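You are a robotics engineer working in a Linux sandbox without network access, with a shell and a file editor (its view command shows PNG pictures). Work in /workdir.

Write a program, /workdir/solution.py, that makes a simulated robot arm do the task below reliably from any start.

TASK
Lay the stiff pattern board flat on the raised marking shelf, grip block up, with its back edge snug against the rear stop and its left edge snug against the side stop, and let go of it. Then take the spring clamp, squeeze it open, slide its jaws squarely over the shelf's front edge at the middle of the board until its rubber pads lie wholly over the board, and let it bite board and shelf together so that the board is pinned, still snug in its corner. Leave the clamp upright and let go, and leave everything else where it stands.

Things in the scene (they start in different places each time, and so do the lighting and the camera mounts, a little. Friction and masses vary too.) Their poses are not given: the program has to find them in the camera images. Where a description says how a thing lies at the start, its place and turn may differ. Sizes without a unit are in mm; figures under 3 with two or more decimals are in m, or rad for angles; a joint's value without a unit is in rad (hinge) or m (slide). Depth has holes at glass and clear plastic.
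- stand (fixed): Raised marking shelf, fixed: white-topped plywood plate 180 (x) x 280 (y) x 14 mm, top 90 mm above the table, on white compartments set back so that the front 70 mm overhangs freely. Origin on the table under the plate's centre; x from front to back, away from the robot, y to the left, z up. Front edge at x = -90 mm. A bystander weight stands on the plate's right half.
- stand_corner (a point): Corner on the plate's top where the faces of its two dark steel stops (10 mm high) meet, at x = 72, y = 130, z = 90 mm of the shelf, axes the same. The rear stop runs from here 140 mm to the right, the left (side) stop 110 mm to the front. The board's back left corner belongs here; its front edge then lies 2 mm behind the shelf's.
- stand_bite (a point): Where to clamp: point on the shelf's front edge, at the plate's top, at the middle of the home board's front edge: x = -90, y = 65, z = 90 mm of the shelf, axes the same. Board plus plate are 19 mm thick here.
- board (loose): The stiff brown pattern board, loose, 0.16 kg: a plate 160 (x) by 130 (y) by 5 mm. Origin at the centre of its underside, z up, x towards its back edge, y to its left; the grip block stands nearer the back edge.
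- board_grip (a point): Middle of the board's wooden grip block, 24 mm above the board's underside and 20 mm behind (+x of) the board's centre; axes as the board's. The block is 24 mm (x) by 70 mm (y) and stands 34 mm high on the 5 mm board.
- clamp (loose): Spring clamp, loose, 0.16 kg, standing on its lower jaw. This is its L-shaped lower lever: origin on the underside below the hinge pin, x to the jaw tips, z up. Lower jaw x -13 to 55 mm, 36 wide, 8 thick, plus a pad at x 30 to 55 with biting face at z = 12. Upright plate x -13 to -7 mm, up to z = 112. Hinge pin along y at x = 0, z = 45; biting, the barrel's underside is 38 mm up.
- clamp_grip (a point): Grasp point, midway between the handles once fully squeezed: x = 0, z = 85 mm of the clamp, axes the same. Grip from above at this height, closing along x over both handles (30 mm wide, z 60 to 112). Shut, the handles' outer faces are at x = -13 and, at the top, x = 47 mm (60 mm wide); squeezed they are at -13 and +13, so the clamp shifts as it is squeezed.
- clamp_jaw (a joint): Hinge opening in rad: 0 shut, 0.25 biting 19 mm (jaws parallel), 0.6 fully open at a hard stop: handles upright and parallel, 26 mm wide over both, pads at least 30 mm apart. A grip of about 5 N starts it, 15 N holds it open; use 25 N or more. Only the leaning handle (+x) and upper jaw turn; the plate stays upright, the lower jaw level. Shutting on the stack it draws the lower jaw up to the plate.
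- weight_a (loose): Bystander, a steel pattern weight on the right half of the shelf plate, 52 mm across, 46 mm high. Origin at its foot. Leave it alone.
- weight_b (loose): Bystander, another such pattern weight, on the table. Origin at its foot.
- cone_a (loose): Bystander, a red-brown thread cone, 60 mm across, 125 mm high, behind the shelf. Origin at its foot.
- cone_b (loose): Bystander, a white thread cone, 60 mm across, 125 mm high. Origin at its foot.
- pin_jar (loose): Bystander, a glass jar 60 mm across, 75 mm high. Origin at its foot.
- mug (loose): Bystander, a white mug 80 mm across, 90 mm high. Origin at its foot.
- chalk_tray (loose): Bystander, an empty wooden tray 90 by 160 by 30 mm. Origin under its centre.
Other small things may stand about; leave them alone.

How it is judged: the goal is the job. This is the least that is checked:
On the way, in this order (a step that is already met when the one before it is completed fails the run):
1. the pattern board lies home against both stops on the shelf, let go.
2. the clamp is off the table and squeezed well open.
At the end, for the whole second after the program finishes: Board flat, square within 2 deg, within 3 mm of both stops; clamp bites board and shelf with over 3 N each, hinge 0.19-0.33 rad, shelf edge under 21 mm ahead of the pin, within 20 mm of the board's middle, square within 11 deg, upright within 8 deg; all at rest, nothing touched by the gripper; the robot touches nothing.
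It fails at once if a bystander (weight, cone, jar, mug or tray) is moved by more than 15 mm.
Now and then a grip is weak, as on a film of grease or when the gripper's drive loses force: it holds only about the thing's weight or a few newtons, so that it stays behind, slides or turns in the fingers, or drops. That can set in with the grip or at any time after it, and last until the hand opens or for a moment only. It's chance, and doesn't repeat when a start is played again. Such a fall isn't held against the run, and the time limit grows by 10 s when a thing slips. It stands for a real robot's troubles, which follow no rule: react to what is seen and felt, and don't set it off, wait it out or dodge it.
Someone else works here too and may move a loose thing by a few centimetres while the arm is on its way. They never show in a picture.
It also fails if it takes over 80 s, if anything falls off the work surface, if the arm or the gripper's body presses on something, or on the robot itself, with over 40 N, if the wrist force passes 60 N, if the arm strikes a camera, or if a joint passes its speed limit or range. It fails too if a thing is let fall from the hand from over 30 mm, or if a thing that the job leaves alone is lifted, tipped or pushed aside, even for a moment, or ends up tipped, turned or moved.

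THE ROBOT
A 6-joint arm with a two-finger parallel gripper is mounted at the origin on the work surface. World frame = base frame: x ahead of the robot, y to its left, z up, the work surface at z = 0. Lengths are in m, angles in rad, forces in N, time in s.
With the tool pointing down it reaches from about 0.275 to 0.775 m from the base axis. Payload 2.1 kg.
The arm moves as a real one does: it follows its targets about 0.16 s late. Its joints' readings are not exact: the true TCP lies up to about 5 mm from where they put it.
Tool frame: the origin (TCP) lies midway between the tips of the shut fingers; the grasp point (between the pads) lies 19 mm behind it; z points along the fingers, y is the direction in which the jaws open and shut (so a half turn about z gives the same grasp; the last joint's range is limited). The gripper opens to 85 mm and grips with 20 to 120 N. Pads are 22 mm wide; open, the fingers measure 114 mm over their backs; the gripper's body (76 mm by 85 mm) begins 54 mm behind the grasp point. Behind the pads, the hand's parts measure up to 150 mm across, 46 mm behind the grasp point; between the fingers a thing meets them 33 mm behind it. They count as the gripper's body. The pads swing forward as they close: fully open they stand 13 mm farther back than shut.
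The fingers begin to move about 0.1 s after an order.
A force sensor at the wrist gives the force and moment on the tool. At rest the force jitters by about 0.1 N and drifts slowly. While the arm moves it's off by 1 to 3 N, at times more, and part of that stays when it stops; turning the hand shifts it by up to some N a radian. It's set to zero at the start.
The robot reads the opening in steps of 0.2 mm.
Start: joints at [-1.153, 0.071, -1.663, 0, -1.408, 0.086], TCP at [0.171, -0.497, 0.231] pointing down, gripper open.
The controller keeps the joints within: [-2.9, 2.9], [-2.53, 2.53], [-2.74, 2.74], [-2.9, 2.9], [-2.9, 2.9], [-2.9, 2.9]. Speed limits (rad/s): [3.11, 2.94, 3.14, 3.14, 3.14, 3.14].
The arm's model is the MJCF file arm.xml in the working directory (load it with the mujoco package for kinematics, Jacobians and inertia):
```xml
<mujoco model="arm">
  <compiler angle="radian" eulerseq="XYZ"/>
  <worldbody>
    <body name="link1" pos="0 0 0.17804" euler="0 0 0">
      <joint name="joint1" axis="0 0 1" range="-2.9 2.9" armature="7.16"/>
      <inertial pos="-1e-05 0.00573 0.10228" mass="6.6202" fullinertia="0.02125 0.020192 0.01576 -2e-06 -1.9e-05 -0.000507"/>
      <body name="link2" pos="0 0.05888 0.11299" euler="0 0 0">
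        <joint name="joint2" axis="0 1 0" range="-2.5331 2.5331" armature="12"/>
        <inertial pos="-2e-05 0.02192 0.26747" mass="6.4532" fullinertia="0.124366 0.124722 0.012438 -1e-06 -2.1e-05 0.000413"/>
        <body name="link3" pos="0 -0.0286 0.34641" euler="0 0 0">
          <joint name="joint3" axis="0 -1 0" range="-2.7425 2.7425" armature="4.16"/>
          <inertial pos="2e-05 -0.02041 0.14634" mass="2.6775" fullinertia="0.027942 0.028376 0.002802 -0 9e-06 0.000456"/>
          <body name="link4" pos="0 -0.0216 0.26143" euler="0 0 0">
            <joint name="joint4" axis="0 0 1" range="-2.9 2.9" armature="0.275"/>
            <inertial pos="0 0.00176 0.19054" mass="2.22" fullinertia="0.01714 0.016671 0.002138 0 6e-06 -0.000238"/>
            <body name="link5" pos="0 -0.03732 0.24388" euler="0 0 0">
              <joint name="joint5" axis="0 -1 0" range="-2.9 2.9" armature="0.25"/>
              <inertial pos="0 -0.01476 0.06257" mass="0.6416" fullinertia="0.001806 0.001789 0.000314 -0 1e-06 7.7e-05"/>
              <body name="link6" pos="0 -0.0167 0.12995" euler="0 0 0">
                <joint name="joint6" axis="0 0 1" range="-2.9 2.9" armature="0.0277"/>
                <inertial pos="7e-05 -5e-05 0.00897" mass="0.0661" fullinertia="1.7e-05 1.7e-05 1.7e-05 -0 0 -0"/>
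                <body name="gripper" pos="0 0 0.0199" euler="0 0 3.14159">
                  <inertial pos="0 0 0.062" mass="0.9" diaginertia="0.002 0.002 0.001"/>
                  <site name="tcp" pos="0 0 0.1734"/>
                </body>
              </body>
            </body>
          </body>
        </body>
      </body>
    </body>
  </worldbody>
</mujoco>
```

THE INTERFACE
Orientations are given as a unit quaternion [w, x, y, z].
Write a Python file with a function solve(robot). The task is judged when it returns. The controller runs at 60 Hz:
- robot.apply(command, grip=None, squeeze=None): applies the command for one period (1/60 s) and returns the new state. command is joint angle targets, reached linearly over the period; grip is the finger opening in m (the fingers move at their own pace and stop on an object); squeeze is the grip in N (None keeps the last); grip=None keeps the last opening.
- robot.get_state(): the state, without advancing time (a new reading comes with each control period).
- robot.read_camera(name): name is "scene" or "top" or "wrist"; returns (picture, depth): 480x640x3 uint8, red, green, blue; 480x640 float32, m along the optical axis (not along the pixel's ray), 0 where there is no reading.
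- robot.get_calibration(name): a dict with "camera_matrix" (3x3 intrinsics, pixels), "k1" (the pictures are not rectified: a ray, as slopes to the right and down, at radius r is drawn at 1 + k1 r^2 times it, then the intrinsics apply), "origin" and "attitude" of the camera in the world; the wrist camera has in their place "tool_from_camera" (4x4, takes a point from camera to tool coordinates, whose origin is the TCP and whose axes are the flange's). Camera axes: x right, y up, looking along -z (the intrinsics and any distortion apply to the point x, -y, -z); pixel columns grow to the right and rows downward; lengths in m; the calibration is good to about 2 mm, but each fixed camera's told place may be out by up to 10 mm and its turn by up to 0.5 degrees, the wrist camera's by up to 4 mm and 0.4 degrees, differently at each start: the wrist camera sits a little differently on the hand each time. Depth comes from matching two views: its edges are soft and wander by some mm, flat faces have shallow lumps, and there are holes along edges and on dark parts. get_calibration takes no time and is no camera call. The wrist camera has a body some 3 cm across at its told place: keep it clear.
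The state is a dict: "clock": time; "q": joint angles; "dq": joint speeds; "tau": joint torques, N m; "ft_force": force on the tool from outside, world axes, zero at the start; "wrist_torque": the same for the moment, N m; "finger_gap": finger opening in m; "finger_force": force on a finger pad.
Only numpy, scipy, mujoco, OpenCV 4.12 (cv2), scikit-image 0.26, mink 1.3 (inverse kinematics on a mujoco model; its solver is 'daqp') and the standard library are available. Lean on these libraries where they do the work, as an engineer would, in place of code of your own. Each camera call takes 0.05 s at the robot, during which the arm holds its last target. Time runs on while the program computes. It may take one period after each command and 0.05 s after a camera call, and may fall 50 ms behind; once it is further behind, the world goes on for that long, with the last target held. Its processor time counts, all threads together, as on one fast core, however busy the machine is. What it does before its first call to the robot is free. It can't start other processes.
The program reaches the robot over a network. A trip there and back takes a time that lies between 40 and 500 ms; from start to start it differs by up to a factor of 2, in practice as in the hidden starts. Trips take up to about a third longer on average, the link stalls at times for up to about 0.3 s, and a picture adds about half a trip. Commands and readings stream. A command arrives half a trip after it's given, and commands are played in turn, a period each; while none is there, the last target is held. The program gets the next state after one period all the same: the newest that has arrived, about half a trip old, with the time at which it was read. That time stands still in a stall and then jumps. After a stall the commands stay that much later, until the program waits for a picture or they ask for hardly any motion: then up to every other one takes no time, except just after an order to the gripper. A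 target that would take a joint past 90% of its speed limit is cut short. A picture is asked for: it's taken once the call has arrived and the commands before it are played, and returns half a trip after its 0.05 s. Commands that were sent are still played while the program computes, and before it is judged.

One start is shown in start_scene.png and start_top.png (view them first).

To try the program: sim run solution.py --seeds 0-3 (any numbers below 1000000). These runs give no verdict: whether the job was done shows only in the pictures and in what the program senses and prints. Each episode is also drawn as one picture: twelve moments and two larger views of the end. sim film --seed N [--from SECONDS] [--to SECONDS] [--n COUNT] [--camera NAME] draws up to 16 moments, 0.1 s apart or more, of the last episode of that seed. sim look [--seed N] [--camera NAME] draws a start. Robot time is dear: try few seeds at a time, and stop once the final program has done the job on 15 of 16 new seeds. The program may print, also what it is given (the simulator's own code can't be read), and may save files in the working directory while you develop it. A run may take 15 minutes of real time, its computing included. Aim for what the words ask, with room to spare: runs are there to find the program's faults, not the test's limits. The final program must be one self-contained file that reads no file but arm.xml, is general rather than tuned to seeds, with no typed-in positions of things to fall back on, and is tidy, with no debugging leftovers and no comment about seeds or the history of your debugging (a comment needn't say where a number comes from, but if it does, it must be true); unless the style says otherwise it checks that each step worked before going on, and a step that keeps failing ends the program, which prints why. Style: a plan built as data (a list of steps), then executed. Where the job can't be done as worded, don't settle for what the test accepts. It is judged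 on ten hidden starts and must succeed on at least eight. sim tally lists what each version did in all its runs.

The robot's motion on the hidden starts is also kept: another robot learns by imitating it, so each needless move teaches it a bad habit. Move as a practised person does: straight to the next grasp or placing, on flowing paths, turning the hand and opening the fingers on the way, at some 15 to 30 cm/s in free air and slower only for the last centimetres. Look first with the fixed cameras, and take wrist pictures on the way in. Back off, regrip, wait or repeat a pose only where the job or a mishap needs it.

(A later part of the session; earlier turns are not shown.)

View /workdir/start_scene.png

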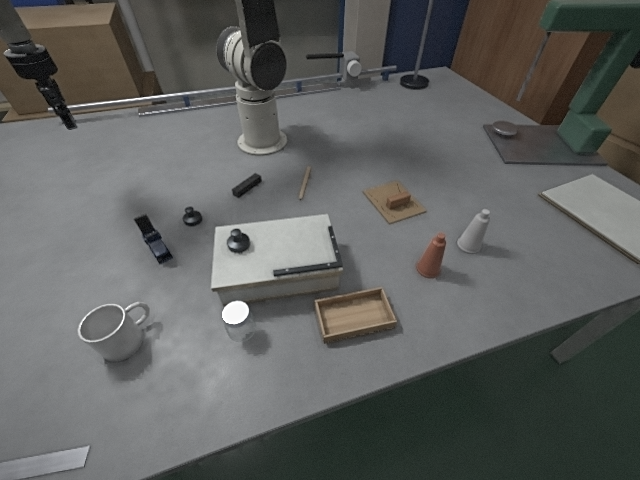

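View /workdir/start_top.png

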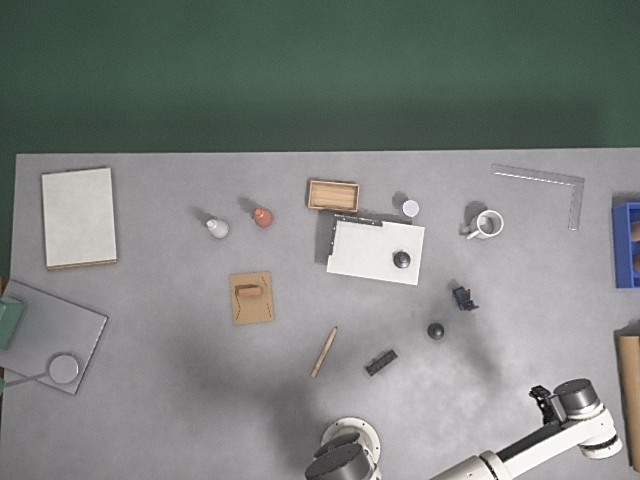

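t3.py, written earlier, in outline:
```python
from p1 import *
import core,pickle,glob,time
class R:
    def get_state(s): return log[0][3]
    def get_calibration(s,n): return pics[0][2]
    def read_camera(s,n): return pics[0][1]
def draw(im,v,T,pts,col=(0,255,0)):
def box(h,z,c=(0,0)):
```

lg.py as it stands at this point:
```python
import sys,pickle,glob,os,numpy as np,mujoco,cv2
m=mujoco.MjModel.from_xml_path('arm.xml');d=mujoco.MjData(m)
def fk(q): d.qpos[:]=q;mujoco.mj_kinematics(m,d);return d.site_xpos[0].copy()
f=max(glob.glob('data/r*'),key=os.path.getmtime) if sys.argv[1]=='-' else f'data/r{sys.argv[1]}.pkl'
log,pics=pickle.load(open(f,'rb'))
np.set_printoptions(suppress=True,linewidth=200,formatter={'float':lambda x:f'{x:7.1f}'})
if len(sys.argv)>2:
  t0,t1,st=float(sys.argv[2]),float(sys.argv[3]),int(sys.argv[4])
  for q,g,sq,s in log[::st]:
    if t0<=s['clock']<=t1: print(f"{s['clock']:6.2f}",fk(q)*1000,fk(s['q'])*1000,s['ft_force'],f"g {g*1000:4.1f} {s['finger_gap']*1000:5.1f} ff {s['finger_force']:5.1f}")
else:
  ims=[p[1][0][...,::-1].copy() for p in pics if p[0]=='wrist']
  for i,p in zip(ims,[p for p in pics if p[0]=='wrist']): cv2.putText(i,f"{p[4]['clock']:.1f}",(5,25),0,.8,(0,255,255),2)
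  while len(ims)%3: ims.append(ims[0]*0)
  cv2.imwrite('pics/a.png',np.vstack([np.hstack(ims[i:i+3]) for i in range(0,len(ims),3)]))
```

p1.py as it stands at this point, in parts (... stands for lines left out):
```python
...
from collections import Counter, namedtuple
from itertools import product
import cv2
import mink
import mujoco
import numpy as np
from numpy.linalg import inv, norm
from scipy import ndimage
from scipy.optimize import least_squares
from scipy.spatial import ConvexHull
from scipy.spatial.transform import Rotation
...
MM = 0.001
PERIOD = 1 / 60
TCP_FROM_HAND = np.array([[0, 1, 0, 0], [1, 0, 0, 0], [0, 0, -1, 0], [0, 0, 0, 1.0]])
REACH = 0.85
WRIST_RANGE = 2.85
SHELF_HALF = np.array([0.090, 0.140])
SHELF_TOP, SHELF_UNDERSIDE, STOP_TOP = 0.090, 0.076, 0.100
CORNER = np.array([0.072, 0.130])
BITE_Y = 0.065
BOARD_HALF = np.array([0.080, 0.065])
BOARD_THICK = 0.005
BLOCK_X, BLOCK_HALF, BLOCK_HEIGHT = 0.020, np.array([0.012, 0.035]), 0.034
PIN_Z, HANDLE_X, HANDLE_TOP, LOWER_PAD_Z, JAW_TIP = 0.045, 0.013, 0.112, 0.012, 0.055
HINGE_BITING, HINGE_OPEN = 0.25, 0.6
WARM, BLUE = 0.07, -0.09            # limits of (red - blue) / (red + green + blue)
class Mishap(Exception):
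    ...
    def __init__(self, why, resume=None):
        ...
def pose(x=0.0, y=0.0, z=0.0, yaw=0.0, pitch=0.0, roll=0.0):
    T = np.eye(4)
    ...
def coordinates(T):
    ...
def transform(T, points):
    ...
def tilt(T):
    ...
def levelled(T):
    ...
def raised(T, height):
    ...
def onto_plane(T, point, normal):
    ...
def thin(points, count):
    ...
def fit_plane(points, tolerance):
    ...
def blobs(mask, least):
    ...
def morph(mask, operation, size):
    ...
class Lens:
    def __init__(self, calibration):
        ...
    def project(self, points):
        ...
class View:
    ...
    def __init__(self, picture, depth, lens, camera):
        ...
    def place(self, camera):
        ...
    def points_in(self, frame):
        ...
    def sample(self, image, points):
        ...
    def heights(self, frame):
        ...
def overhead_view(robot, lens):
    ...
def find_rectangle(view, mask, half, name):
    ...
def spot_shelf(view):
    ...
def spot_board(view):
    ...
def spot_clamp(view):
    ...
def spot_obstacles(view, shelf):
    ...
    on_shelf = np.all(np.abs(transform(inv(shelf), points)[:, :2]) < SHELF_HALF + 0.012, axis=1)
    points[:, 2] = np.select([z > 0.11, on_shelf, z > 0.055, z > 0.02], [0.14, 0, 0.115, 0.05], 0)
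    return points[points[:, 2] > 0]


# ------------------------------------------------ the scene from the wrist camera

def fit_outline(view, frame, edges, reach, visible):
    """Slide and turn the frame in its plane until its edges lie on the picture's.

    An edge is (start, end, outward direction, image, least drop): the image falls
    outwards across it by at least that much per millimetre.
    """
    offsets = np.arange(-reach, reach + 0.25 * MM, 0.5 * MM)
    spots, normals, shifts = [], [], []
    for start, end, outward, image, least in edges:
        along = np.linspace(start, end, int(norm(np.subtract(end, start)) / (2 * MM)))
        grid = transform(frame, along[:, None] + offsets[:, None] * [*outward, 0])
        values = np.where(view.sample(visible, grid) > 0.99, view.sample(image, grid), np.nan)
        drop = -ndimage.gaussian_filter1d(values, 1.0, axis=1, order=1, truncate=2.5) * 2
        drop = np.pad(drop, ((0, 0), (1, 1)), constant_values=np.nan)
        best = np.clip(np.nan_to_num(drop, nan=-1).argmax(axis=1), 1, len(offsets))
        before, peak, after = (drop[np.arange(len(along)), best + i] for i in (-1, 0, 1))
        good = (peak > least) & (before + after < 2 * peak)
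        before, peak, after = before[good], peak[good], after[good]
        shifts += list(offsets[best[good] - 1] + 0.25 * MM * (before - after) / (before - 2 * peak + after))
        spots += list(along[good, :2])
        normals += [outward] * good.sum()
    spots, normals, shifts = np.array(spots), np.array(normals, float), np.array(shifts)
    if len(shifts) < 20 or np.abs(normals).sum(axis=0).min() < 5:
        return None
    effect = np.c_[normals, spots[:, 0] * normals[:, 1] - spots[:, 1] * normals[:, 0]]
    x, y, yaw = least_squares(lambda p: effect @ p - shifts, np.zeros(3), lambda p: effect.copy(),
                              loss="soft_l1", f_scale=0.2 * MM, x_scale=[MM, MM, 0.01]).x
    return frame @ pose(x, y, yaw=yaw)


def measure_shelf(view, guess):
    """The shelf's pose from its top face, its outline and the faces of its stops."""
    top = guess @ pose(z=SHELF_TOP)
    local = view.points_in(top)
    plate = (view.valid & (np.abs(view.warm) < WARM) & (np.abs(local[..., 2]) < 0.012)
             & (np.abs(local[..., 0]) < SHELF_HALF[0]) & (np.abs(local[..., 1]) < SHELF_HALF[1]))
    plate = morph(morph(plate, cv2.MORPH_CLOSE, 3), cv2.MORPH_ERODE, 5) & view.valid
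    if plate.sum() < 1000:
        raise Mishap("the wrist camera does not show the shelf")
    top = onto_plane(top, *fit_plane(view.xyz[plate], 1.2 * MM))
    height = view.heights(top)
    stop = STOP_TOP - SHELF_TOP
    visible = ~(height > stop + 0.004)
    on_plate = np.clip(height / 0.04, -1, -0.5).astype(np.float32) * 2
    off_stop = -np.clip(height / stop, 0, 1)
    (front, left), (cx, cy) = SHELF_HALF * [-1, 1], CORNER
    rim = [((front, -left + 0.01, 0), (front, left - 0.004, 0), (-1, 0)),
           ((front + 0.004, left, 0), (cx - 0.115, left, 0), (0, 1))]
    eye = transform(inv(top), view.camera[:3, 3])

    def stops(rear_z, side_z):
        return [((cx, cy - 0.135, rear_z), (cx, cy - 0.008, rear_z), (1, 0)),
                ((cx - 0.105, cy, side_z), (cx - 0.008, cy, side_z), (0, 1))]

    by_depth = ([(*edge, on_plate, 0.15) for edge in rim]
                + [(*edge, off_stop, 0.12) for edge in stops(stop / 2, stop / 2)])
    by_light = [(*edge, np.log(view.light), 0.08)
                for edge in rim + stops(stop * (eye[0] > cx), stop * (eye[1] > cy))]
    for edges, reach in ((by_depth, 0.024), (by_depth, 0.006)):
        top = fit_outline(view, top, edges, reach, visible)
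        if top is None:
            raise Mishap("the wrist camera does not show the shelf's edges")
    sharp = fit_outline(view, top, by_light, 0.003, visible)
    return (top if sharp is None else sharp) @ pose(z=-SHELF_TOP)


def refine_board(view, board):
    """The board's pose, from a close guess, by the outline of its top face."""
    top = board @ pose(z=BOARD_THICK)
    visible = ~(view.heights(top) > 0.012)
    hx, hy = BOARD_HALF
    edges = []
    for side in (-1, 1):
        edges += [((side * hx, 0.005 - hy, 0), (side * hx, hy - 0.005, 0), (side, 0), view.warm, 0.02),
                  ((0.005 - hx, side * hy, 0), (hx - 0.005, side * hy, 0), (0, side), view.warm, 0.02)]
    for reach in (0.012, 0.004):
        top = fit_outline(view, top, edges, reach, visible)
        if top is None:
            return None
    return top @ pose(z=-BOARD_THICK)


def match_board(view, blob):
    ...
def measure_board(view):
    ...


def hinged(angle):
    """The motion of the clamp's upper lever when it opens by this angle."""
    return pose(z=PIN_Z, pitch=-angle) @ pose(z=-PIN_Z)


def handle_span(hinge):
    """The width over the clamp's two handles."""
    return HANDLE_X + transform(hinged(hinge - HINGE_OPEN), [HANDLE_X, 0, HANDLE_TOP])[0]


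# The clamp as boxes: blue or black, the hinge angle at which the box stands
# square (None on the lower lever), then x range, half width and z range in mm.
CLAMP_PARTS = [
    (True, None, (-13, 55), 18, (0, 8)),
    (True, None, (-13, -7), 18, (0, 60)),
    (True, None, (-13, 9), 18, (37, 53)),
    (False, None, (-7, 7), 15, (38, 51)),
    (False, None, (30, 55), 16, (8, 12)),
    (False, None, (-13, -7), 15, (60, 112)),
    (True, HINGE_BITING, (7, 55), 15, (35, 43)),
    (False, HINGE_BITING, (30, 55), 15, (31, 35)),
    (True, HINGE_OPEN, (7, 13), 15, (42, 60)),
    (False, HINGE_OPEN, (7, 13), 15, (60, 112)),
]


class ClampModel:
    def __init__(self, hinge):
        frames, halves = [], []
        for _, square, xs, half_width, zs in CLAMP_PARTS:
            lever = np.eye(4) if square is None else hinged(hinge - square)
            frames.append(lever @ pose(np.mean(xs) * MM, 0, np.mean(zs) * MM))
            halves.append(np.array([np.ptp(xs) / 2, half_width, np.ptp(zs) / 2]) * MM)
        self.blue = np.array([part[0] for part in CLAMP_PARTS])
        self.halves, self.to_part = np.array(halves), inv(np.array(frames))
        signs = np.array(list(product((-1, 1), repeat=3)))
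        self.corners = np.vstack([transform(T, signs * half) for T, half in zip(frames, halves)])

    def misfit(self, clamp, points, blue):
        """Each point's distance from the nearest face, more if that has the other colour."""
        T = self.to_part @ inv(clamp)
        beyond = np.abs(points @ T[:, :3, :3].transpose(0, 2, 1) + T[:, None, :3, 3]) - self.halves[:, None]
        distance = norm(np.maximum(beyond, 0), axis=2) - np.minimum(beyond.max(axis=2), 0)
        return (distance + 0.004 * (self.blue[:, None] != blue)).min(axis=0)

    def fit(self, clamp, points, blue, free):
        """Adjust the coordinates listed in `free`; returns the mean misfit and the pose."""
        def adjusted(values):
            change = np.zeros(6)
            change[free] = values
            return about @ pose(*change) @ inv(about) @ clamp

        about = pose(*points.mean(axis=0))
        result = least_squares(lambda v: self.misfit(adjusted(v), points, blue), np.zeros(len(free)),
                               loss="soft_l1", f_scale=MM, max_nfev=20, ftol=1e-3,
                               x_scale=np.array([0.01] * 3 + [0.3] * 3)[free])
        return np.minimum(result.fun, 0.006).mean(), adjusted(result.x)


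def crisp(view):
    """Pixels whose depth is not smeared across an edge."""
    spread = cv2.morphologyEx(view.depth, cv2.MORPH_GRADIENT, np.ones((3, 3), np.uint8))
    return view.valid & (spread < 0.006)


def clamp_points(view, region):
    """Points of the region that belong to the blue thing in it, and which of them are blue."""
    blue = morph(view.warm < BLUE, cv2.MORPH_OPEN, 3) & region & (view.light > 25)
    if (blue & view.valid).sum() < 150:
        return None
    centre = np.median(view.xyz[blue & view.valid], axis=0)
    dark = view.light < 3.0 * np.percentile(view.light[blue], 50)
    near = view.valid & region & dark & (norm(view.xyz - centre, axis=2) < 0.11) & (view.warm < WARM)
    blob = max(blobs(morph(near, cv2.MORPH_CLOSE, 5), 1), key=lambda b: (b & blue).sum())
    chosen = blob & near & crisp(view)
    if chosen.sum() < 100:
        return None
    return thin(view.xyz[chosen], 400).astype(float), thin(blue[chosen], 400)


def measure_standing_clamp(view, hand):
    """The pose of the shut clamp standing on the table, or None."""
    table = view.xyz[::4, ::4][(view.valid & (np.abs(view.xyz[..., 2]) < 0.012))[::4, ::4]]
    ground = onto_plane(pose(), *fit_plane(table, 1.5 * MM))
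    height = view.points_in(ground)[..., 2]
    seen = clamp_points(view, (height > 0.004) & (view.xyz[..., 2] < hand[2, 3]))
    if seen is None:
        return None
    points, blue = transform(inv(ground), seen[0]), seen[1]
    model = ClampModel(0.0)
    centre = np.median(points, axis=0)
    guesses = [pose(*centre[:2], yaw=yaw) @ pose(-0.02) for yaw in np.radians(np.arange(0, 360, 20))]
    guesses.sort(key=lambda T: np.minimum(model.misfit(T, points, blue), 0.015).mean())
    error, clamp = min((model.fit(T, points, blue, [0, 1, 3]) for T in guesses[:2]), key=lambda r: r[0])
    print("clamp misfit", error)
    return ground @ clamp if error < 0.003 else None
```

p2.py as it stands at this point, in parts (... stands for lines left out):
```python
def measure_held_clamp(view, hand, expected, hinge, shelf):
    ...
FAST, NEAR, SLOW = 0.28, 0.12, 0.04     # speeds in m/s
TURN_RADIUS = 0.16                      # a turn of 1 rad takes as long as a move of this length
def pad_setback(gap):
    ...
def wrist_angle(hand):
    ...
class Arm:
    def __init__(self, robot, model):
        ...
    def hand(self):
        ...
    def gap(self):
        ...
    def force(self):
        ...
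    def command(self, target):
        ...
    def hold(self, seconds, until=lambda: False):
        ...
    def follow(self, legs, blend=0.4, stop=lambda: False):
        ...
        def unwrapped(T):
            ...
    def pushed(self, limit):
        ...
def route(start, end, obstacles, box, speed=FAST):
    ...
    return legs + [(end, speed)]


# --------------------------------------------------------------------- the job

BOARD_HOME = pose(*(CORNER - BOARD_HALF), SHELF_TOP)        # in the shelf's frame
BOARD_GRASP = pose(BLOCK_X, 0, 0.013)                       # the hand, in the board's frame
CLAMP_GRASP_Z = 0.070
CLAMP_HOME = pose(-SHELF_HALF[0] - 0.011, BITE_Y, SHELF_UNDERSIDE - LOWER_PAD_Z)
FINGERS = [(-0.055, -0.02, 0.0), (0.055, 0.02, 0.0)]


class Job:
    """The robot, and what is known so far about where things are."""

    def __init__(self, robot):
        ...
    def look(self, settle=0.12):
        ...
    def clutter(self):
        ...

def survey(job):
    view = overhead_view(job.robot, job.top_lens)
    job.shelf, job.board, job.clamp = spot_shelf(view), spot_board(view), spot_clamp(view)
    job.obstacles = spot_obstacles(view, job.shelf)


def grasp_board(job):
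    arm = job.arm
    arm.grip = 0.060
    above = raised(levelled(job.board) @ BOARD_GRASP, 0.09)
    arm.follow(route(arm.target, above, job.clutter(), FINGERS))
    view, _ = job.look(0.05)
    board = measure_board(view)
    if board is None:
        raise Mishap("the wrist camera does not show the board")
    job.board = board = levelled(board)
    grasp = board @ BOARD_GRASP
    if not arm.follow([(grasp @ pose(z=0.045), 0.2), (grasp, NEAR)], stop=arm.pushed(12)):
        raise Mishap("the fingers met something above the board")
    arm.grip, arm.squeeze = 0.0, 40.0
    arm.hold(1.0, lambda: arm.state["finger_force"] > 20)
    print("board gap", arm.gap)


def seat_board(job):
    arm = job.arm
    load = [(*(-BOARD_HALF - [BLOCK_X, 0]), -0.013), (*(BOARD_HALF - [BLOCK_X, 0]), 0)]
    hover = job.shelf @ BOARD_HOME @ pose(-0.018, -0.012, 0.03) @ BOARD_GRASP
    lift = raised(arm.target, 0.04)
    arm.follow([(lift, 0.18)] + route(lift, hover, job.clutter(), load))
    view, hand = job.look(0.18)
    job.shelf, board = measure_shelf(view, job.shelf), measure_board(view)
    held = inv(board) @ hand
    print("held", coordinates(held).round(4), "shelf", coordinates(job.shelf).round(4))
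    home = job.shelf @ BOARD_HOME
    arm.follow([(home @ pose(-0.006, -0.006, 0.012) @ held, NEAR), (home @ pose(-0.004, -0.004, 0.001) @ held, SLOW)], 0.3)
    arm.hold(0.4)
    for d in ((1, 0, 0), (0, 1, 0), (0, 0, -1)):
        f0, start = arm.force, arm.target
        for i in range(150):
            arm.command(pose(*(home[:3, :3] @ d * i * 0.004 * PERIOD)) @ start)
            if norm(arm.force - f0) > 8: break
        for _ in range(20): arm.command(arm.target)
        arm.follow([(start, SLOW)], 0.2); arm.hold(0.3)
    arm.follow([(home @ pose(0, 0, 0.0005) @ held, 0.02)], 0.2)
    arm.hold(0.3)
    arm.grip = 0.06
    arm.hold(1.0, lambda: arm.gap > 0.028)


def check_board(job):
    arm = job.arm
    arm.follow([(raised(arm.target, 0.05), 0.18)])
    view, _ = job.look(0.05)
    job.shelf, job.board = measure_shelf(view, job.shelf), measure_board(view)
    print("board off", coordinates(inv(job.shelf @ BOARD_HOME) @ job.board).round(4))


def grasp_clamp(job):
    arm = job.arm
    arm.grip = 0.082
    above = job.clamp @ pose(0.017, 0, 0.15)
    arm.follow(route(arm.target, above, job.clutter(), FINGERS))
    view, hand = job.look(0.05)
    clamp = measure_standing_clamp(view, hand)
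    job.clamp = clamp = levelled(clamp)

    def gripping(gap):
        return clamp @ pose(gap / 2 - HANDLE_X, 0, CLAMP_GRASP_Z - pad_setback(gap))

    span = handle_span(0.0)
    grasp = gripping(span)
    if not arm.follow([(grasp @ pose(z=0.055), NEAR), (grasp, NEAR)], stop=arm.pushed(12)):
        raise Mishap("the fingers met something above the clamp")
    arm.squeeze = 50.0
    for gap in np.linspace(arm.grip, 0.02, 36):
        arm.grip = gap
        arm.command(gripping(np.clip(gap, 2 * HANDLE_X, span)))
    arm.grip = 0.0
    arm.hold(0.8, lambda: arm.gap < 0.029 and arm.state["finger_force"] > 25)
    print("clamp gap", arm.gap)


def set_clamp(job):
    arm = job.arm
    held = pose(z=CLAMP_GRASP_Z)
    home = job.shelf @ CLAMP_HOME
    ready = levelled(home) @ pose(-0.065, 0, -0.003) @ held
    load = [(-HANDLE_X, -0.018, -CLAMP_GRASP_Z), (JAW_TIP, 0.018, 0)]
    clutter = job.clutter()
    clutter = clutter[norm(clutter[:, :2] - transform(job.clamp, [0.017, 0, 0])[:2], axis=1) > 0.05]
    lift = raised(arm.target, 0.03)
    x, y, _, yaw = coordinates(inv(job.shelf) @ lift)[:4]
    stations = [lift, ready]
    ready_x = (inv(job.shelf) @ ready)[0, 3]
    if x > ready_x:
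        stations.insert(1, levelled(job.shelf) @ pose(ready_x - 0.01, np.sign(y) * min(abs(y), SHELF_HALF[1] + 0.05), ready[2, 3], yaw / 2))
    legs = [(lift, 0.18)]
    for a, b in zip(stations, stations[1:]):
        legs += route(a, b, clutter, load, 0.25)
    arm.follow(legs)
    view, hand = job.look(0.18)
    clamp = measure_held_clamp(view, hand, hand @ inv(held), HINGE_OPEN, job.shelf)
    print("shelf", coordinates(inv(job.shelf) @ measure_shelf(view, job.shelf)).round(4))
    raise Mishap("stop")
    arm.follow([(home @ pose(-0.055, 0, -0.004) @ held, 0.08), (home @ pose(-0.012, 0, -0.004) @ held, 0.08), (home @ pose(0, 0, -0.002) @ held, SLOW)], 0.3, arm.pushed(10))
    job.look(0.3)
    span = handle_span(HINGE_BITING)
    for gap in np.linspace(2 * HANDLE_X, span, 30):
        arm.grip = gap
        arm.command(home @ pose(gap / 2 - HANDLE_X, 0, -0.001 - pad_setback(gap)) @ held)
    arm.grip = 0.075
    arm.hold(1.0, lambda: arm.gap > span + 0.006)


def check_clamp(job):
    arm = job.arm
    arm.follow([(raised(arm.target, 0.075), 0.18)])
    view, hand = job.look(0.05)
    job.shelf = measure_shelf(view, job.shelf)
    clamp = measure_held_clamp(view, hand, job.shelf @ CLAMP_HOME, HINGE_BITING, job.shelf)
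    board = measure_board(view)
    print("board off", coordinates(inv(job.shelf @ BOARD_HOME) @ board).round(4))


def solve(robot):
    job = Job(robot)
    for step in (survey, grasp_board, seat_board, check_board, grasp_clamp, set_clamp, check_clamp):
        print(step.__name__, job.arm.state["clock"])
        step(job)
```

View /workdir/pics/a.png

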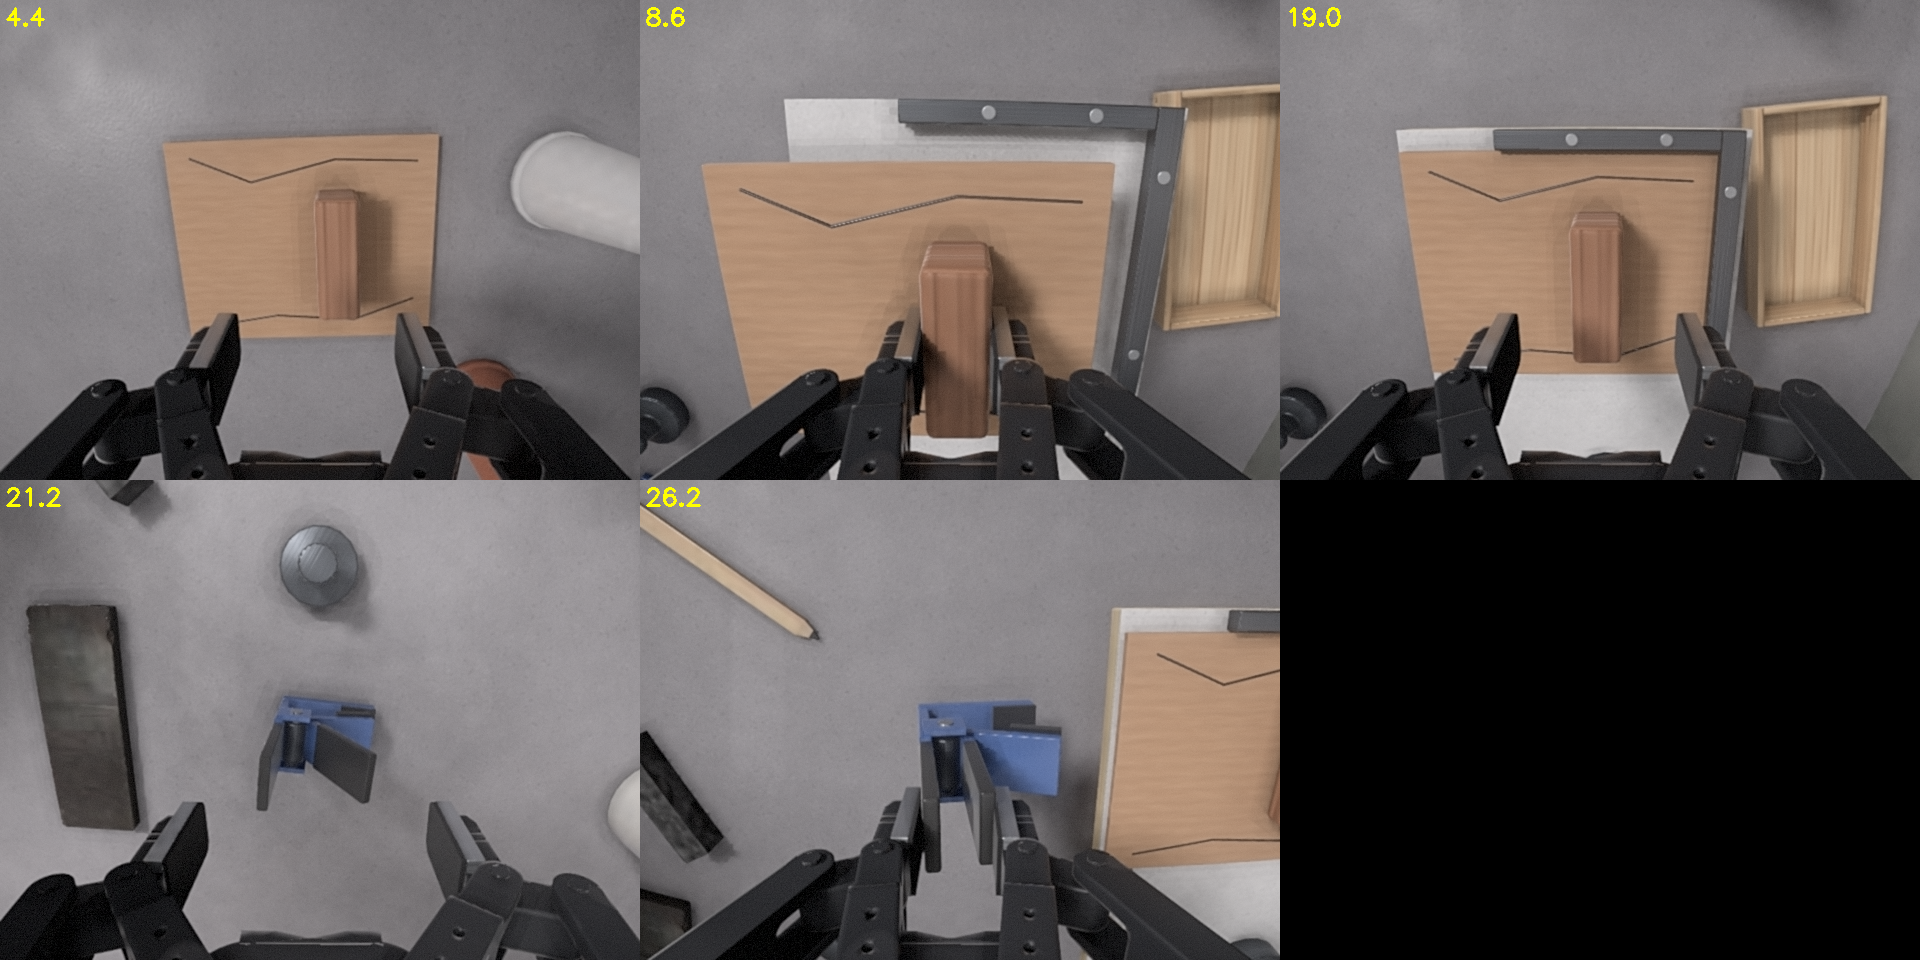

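```bash
cd /workdir; cat p1.py p2.py > cur.py; cat > t4.py <<'E'
from cur import *
from t3 import draw,box,cl
import pickle,sys,time
np.set_printoptions(suppress=True,precision=4,linewidth=160)
log,pics=pickle.load(open('data/r7368.pkl','rb'))
class R:
    def get_state(s): return log[0][3]
arm=Arm(R(),mujoco.MjModel.from_xml_path('arm.xml'))
def view(i):
    n,im,cal,s0,s1,k=pics[i]; arm.state=s1; H=arm.hand()
    return View(*im,Lens(cal),H@TCP_FROM_HAND@cal['tool_from_camera']),H,im[0][...,::-1].copy()
sh=pose(.657,-.0252,.0031,.2068)
v,H,p=view(5)
for dz in (.07,.08,.09,.1):
    X=measure_held_clamp(v,H,H@pose(z=-dz),.6,sh); print(coordinates(inv(H)@X))
    if dz==.09: X0=X
draw(p,v,X0,cl(ClampModel(.6))[::2])
z=v.points_in(H)[...,2]
h=cv2.applyColorMap(np.clip((z+.1)/.14*255,0,255).astype(np.uint8),cv2.COLORMAP_TURBO);h[~v.valid]=0
pts,bl=clamp_points(v,(z<-.002)&(z>-.11)&(v.points_in(sh)[...,0]<-.093))
side=np.full((720,720,3),255,np.uint8)
for q,b in zip(transform(inv(H),pts),bl): cv2.circle(side,(int(300+q[0]*5000),int(150-q[2]*5000)),2,(255,0,0) if b else (0,0,0),-1)
for q in transform(inv(H)@X0,cl(ClampModel(.6))): cv2.circle(side,(int(300+q[0]*5000),int(150-q[2]*5000)),1,(0,200,0),-1)
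cv2.imwrite('pics/a.png',np.hstack([cv2.resize(x[190:430,220:460],None,fx=3,fy=3) for x in (p,h)]+[side]))
E
python t4.py
```

View /workdir/pics/a.png

```text
held misfit 0.0013158713509199332 [-0.0191 -0.0016 -0.0046  0.0274  0.1995 -0.092 ]
[-0.0191 -0.0016 -0.0746  0.0274  0.1995 -0.092 ]
held misfit 0.0013153257212102426 [-0.019  -0.0016  0.0053  0.0278  0.1985 -0.0923]
[-0.019  -0.0016 -0.0747  0.0278  0.1985 -0.0923]
held misfit 0.0006348759437885663 [-0.0145  0.0012  0.0042 -0.0085  0.1241 -0.003 ]
[-0.0145  0.0012 -0.0858 -0.0085  0.1241 -0.003 ]
held misfit 0.0006348756972184205 [-0.0145  0.0012  0.0142 -0.0085  0.1241 -0.003 ]
[-0.0145  0.0012 -0.0858 -0.0085  0.1241 -0.003 ]
```

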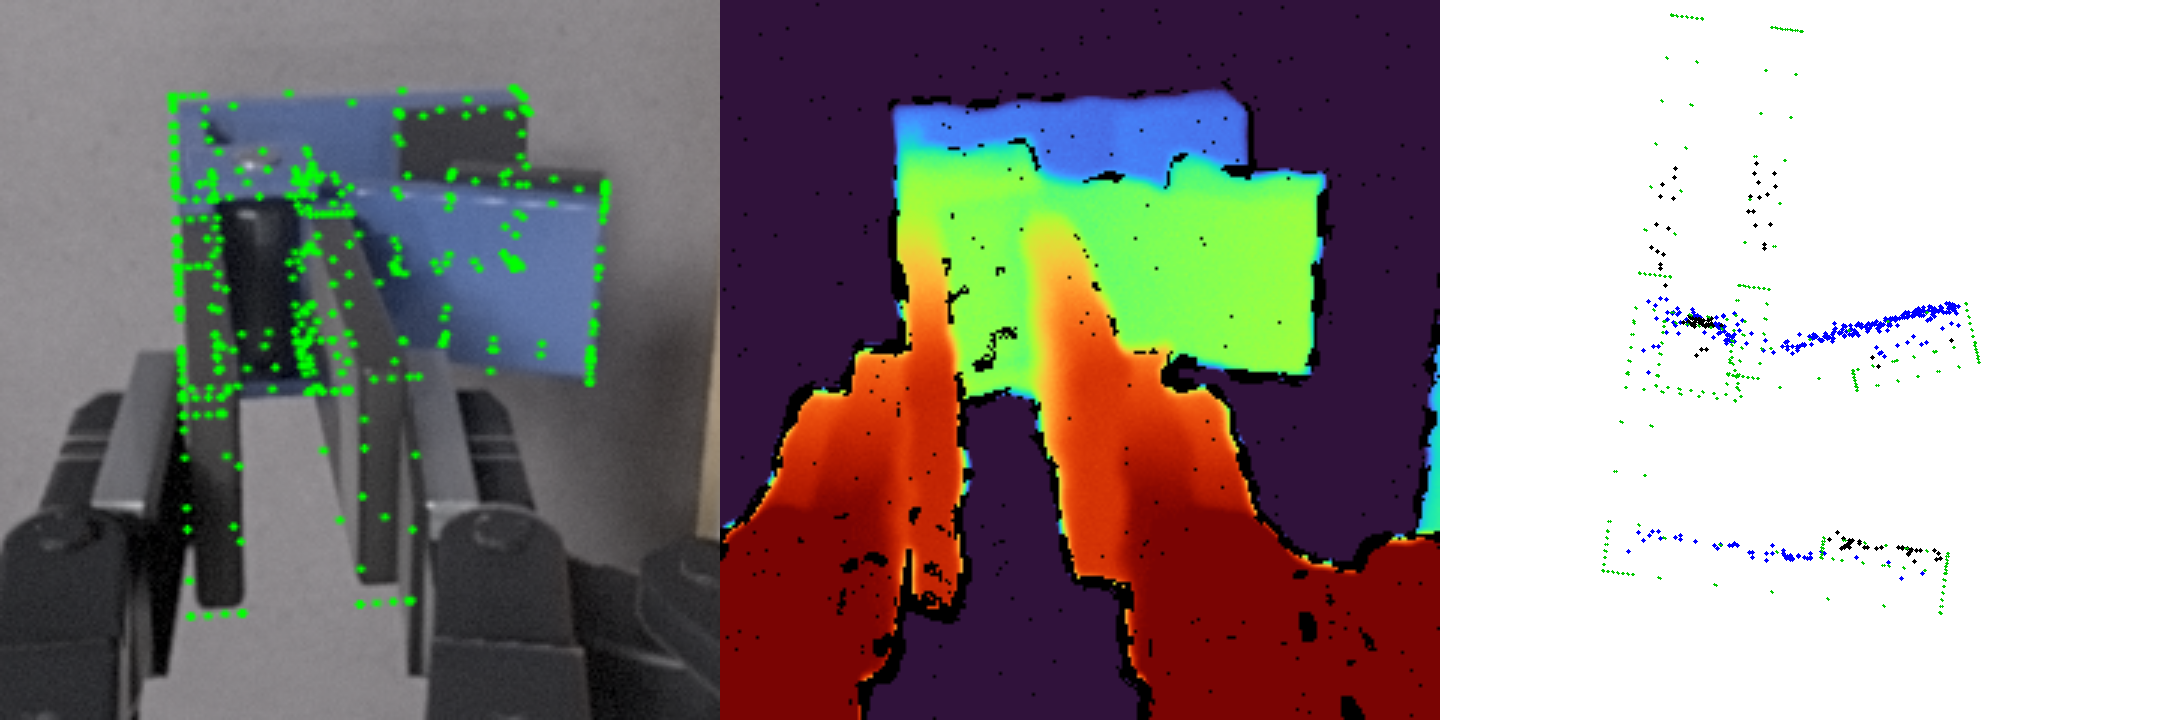

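```bash
cd /workdir; python - <<'E'
s=open('p1.py').read()
a=s.index("def fit_outline"); 
s=s[:a]+'''def table_plane(view):
    """A frame on the table's surface as this picture shows it."""
    points = view.xyz[::4, ::4][view.valid[::4, ::4]]
    points = points[np.abs(points[:, 2]) < 0.015]
    if len(points) < 300:
        raise Mishap("the wrist camera does not show the table")
    return onto_plane(pose(), *fit_plane(points, 1.5 * MM))


'''+s[a:]
a=s.index('    top = guess @ pose(z=SHELF_TOP)'); b=s.index('    height = view.heights(top)')
s=s[:a]+'''    table = table_plane(view)
    top = onto_plane(guess, table[:3, 3], table[:3, 2]) @ pose(z=SHELF_TOP)
    z = view.points_in(top)[..., 2]
    plate = morph(view.valid & (np.abs(z) < 0.003) & (view.warm < WARM), cv2.MORPH_ERODE, 3)
    if plate.sum() > 300:
        top = top @ pose(z=np.median(z[plate]))
'''+s[b:]
s=s.replace("visible = ~(view.heights(top) > 0.012)","visible = ~(view.heights(top) > 0.0025)")
a=s.index("def handle_span"); b=s.index("# The clamp as boxes")
s=s[:a]+s[b:]
a=s.index("class ClampModel"); 
s=s[:a]+'''class ClampModel:
    """The clamp's shape, for fitting to points that are each blue or not."""

    def __init__(self):
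        frames, halves = [], []
        for _, square, xs, half_width, zs in CLAMP_PARTS:
            frames.append(hinged(-(square or 0.0)) @ pose(np.mean(xs) * MM, 0, np.mean(zs) * MM))
            halves.append(np.array([np.ptp(xs) / 2, half_width, np.ptp(zs) / 2]) * MM)
        self.blue = np.array([part[0] for part in CLAMP_PARTS])
        self.upper = np.array([part[1] is not None for part in CLAMP_PARTS])
        self.halves, self.to_part = np.array(halves), inv(np.array(frames))

    def misfit(self, clamp, hinge, points, blue):
        """Each point's distance from the nearest face, more if that has the other colour."""
        levers = np.where(self.upper[:, None, None], inv(clamp @ hinged(hinge)), inv(clamp))
        T = self.to_part @ levers
        beyond = np.abs(T[:, :3, :3] @ points.T + T[:, :3, 3:]) - self.halves[..., None]
        distance = norm(np.maximum(beyond, 0), axis=1) - np.minimum(beyond.max(axis=1), 0)
        return (distance + 0.004 * (self.blue[:, None] != blue)).min(axis=0)

    def refine(self, clamp, hinge, points, blue, free):
        """Adjust the listed ones of x, y, z, yaw, pitch, roll and hinge angle."""
        def adjusted(values):
            change = np.zeros(7)
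            change[free] = values
            return about @ pose(*change[:6]) @ start, hinge + change[6]

        about = pose(*points.mean(axis=0))
        start = inv(about) @ clamp
        result = least_squares(lambda v: self.misfit(*adjusted(v), points, blue), np.zeros(len(free)),
                               loss="soft_l1", f_scale=MM, max_nfev=20, ftol=2e-3,
                               x_scale=np.array([0.01] * 3 + [0.3] * 4)[free])
        return np.minimum(result.fun, 0.006).mean(), *adjusted(result.x)

    def fit(self, guesses, hinge, points, blue, free):
        """The pose and hinge angle that fit, starting from the likeliest guesses; or None."""
        guesses = sorted(guesses, key=lambda T: np.minimum(self.misfit(T, hinge, points, blue), 0.015).mean())
        best = (np.inf,)
        for guess in guesses[:8]:
            best = min(best, self.refine(guess, hinge, points, blue, free), key=lambda r: r[0])
            if best[0] < 0.9 * MM:
                break
        print("  misfit", round(best[0] * 1000, 2), round(best[2], 3))
        return best[1:] if best[0] < 1.6 * MM else None


CLAMP = ClampModel()


def clamp_points(view, region):
    """Points of the region that belong to the blue thing in it, and which of them are blue."""
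    region = region & view.valid
    blue = morph(view.warm < BLUE, cv2.MORPH_OPEN, 3) & region & (view.light > 25)
    if blue.sum() < 150:
        return None
    centre = np.median(view.xyz[blue], axis=0)
    dark = view.light < 3.0 * np.median(view.light[blue])
    near = region & dark & (norm(view.xyz - centre, axis=2) < 0.11) & (view.warm < WARM)
    blob = max(blobs(morph(near, cv2.MORPH_CLOSE, 5), 1), key=lambda b: (b & blue).sum())
    smear = cv2.morphologyEx(view.depth, cv2.MORPH_GRADIENT, np.ones((3, 3), np.uint8))
    chosen = blob & near & (smear < 0.006)
    if chosen.sum() < 100:
        return None
    return thin(view.xyz[chosen], 400).astype(float), thin(blue[chosen], 400)


def off_the_fingers(view, hand):
    return view.points_in(hand)[..., 2] < -0.002


def off_the_shelf(view, shelf):
    x, y, z = cv2.split(view.points_in(shelf))
    return ~((np.abs(x) < SHELF_HALF[0] + 0.003) & (np.abs(y) < SHELF_HALF[1] + 0.003)
             & (z > SHELF_UNDERSIDE - 0.002) & (z < SHELF_TOP + BOARD_THICK + 0.003))


def measure_loose_clamp(view, hand, shelf):
    """The pose of the shut clamp on the table, or None."""
    table = table_plane(view)
    seen = clamp_points(view, (view.points_in(table)[..., 2] > 0.004)
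                        & off_the_fingers(view, hand) & off_the_shelf(view, shelf))
    if seen is None:
        return None
    points, blue = transform(inv(table), seen[0]), seen[1]
    x, y, _ = np.median(points, axis=0)
    guesses = [pose(x, y, yaw=yaw) @ pose(-0.02) for yaw in np.radians(np.arange(0, 360, 20))]
    found = CLAMP.fit(guesses, 0.0, points, blue, [0, 1, 3])
    return found and table @ found[0]


def measure_raised_clamp(view, hand, shelf, expected, hinge):
    """The pose and hinge angle of the clamp below the fingers or on the shelf's edge, or None."""
    seen = clamp_points(view, (view.xyz[..., 2] > 0.02) & off_the_fingers(view, hand) & off_the_shelf(view, shelf)
                        & (norm(view.points_in(expected @ pose(0.01, 0, 0.05)), axis=2) < 0.10))
    if seen is None:
        return None
    top = pose(z=HANDLE_TOP - 0.015)
    guesses = [expected @ top @ pose(z=z, pitch=pitch, roll=roll) @ inv(top)
               for z, pitch, roll in product((0.006, 0, -0.008, -0.016), (-0.15, 0, 0.15), (-0.3, 0, 0.3))]
    return CLAMP.fit(guesses, hinge, *seen, list(range(7)))
'''
open('p1.py','w').write(s)

s=open('p2.py').read()
s=s[s.index("\n\n# -------"):s.index("def grasp_board")]
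s=s.replace("CLAMP_GRASP_Z = 0.070\n","ENGAGE = 0.033\n")
s+='''
def grasp_board(job):
    arm = job.arm
    arm.grip = 0.060
    above = raised(levelled(job.board) @ BOARD_GRASP, 0.065)
    arm.follow(route(arm.target, above, job.clutter(), FINGERS))
    view, _ = job.look(0.05)
    board = measure_board(view)
    if board is None:
        raise Mishap("the wrist camera does not show the board")
    job.board = board = levelled(board)
    grasp = board @ BOARD_GRASP
    if not arm.follow([(grasp @ pose(z=0.045), NEAR), (grasp, NEAR)], 0.3, stop=arm.pushed(12)):
        raise Mishap("the fingers met something above the board")
    arm.grip, arm.squeeze = 0.0, 40.0
    arm.hold(1.0, lambda: arm.state["finger_force"] > 20)


def seat_board(job):
    arm = job.arm
    load = [(*(-BOARD_HALF - [BLOCK_X, 0]), -0.013), (*(BOARD_HALF - [BLOCK_X, 0]), 0)]
    hover = job.shelf @ BOARD_HOME @ pose(-0.018, -0.012, 0.03) @ BOARD_GRASP
    lift = raised(arm.target, 0.04)
    arm.follow([(lift, 0.18)] + route(lift, hover, job.clutter(), load))
    view, hand = job.look(0.18)
    job.shelf, board = measure_shelf(view, job.shelf), measure_board(view)
    held = inv(board) @ hand
    print("held", coordinates(held).round(4), "shelf", coordinates(job.shelf).round(4))
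    home = job.shelf @ BOARD_HOME
    arm.follow([(home @ pose(-0.007, -0.007, 0.012) @ held, NEAR), (home @ pose(-0.003, -0.003, 0.0005) @ held, SLOW),
                (home @ pose(0.001, 0.001, 0.0) @ held, 0.015)], 0.3)
    f0 = arm.force
    arm.hold(0.4)
    print("seat force", ((arm.force - f0) @ home[:3, :3]).round(1))
    arm.grip = 0.06
    arm.hold(1.0, lambda: arm.gap > 0.028)


def check_board(job):
    arm = job.arm
    arm.follow([(raised(arm.target, 0.05), 0.18)])
    view, _ = job.look(0.05)
    job.shelf, job.board = measure_shelf(view, job.shelf), measure_board(view)
    print("board off", coordinates(inv(job.shelf @ BOARD_HOME) @ job.board).round(4))


def astride(hinge, lean=1.0):
    """The hand's pose on the clamp with the handles' tips on its pads, and the finger gap."""
    fixed = np.array([-HANDLE_X, 0, HANDLE_TOP])
    leaning = transform(hinged(hinge - HINGE_OPEN), [HANDLE_X, 0, HANDLE_TOP])
    between = pose(*(fixed + leaning) / 2, pitch=lean * (HINGE_OPEN - hinge) / 2)
    gap = (leaning - fixed) @ between[:3, 0]
    return between @ pose(z=-ENGAGE - pad_setback(gap)), gap


def work_handles(arm, poses, gaps):
    lag = 4
    for target, gap in zip(poses + poses[-1:] * lag, gaps[:1] * lag + gaps):
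        arm.grip = gap
        arm.command(target)


def ease(seconds):
    return (1 - np.cos(np.linspace(0, np.pi, round(seconds / PERIOD)))) / 2


def grasp_clamp(job):
    arm = job.arm
    arm.grip = 0.082
    above = job.clamp @ pose(0.03, 0, 0.15)
    arm.follow(route(arm.target, above, job.clutter(), FINGERS))
    view, hand = job.look(0.05)
    clamp = measure_loose_clamp(view, hand, job.shelf)
    job.clamp = clamp = levelled(clamp)
    grasp, span = astride(0.0)
    grasp = clamp @ grasp
    if not arm.follow([(grasp @ pose(z=0.05), NEAR), (grasp, NEAR)], 0.3, stop=arm.pushed(12)):
        raise Mishap("the fingers met something above the clamp")
    arm.squeeze, arm.grip = 35.0, span - 0.002
    arm.hold(0.15)
    shares = ease(0.7)
    work_handles(arm, [raised(clamp @ astride(s * HINGE_OPEN)[0], 0.012 * s) for s in shares], [astride(s * HINGE_OPEN)[1] - 0.002 for s in shares])
    arm.grip = 0.0
    arm.hold(0.8, lambda: arm.gap < 0.029 and arm.state["finger_force"] > 20)
    print("clamp gap", arm.gap)


def set_clamp(job):
    arm = job.arm
    held = astride(HINGE_OPEN)[0]
    home = job.shelf @ CLAMP_HOME
    ready = levelled(home) @ pose(-0.065, 0, -0.003) @ held
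    load = [(-HANDLE_X, -0.018, -held[2, 3]), (JAW_TIP, 0.018, 0)]
    clutter = job.clutter()
    clutter = clutter[norm(clutter[:, :2] - transform(job.clamp, [0.017, 0, 0])[:2], axis=1) > 0.05]
    lift = raised(arm.target, 0.02)
    x, y, _, yaw = coordinates(inv(job.shelf) @ lift)[:4]
    stations = [lift, ready]
    ready_x = (inv(job.shelf) @ ready)[0, 3]
    if x > ready_x:
        stations.insert(1, levelled(job.shelf) @ pose(ready_x - 0.01, np.sign(y) * min(abs(y), SHELF_HALF[1] + 0.05), ready[2, 3], yaw / 2))
    legs = [(lift, 0.18)]
    for a, b in zip(stations, stations[1:]):
        legs += route(a, b, clutter, load, 0.25)
    arm.follow(legs)
    view, hand = job.look(0.18)
    shelf = measure_shelf(view, job.shelf)
    print("shelf", coordinates(inv(job.shelf) @ shelf).round(4))
    job.shelf = shelf
    home = shelf @ CLAMP_HOME
    clamp, hinge = measure_raised_clamp(view, hand, shelf, hand @ inv(held), HINGE_OPEN)
    held = inv(clamp) @ hand
    print("held", coordinates(held).round(4))
    if not arm.follow([(home @ pose(-0.050, 0, -0.004) @ held, 0.06), (home @ pose(-0.036, 0, -0.004) @ held, 0.025),
                (home @ pose(-0.010, 0, -0.004) @ held, 0.06), (home @ pose(0, 0, -0.001) @ held, SLOW)], 0.3, arm.pushed(5)):
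        raise Mishap("bump")
    hinges = HINGE_OPEN + ease(0.6) * (HINGE_BITING - HINGE_OPEN)
    offset = inv(astride(HINGE_OPEN)[0]) @ held
    work_handles(arm, [home @ pose(z=-0.001) @ astride(h)[0] @ offset for h in hinges], [astride(h)[1] for h in hinges])
    arm.grip = 0.072
    arm.hold(1.0, lambda: arm.gap > 0.056)


def check_clamp(job):
    arm = job.arm
    arm.follow([(arm.target @ pose(z=0.045), 0.15), (levelled(raised(arm.target, 0.07)), 0.15)])
    view, hand = job.look(0.05)
    job.shelf = measure_shelf(view, job.shelf)
    clamp, hinge = measure_raised_clamp(view, hand, job.shelf, job.shelf @ CLAMP_HOME, HINGE_BITING)
    print("clamp off", coordinates(inv(job.shelf @ CLAMP_HOME) @ clamp).round(4))
    board = measure_board(view)
    print("board off", coordinates(inv(job.shelf @ BOARD_HOME) @ board).round(4))


def solve(robot):
    job = Job(robot)
    for step in (survey, grasp_board, seat_board, check_board, grasp_clamp, set_clamp, check_clamp):
        print(step.__name__, job.arm.state["clock"])
        step(job)
'''
open('p2.py','w').write(s)
E
echo 'np.set_printoptions(suppress=True,linewidth=160)' >> rec.py
cat p1.py p2.py rec.py > dev.py; sim run dev.py --seeds 1; python lg.py - 14.5 26 5; python lg.py -
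```

View /workdir/pics/a.png

```text
seed 1: ran (9.94 s, 0.36 s of it while the program computed)
  peaks (forces smoothed over 0.04 s; joint_speed as a share of its limit): {'wrist_N': 6.02, 'joint_speed': 0.26}
  printed:
    survey 0.0
    grasp_board 0.0
    seat_board 5.85
    Traceback (most recent call last):
    ValueError: not enough values to unpack (expected 2, got 0)
    
    During handling of the above exception, another exception occurred:
    
    Traceback (most recent call last):
      File "/workdir/dev.py", line 796, in solve
        try: _solve(r)
             ~~~~~~^^^
      File "/workdir/dev.py", line 781, in solve
        step(job)
        ~~~~^^^^^
      File "/workdir/dev.py", line 669, in seat_board
        held = inv(board) @ hand
               ~~~^^^^^^^
    numpy.linalg.LinAlgError: 0-dimensional array given. Array must be at least two-dimensional
    
    saved data/r8233.pkl
seed 1 drawn, picture: /workdir/pics/film_12_1.png
1 run
```

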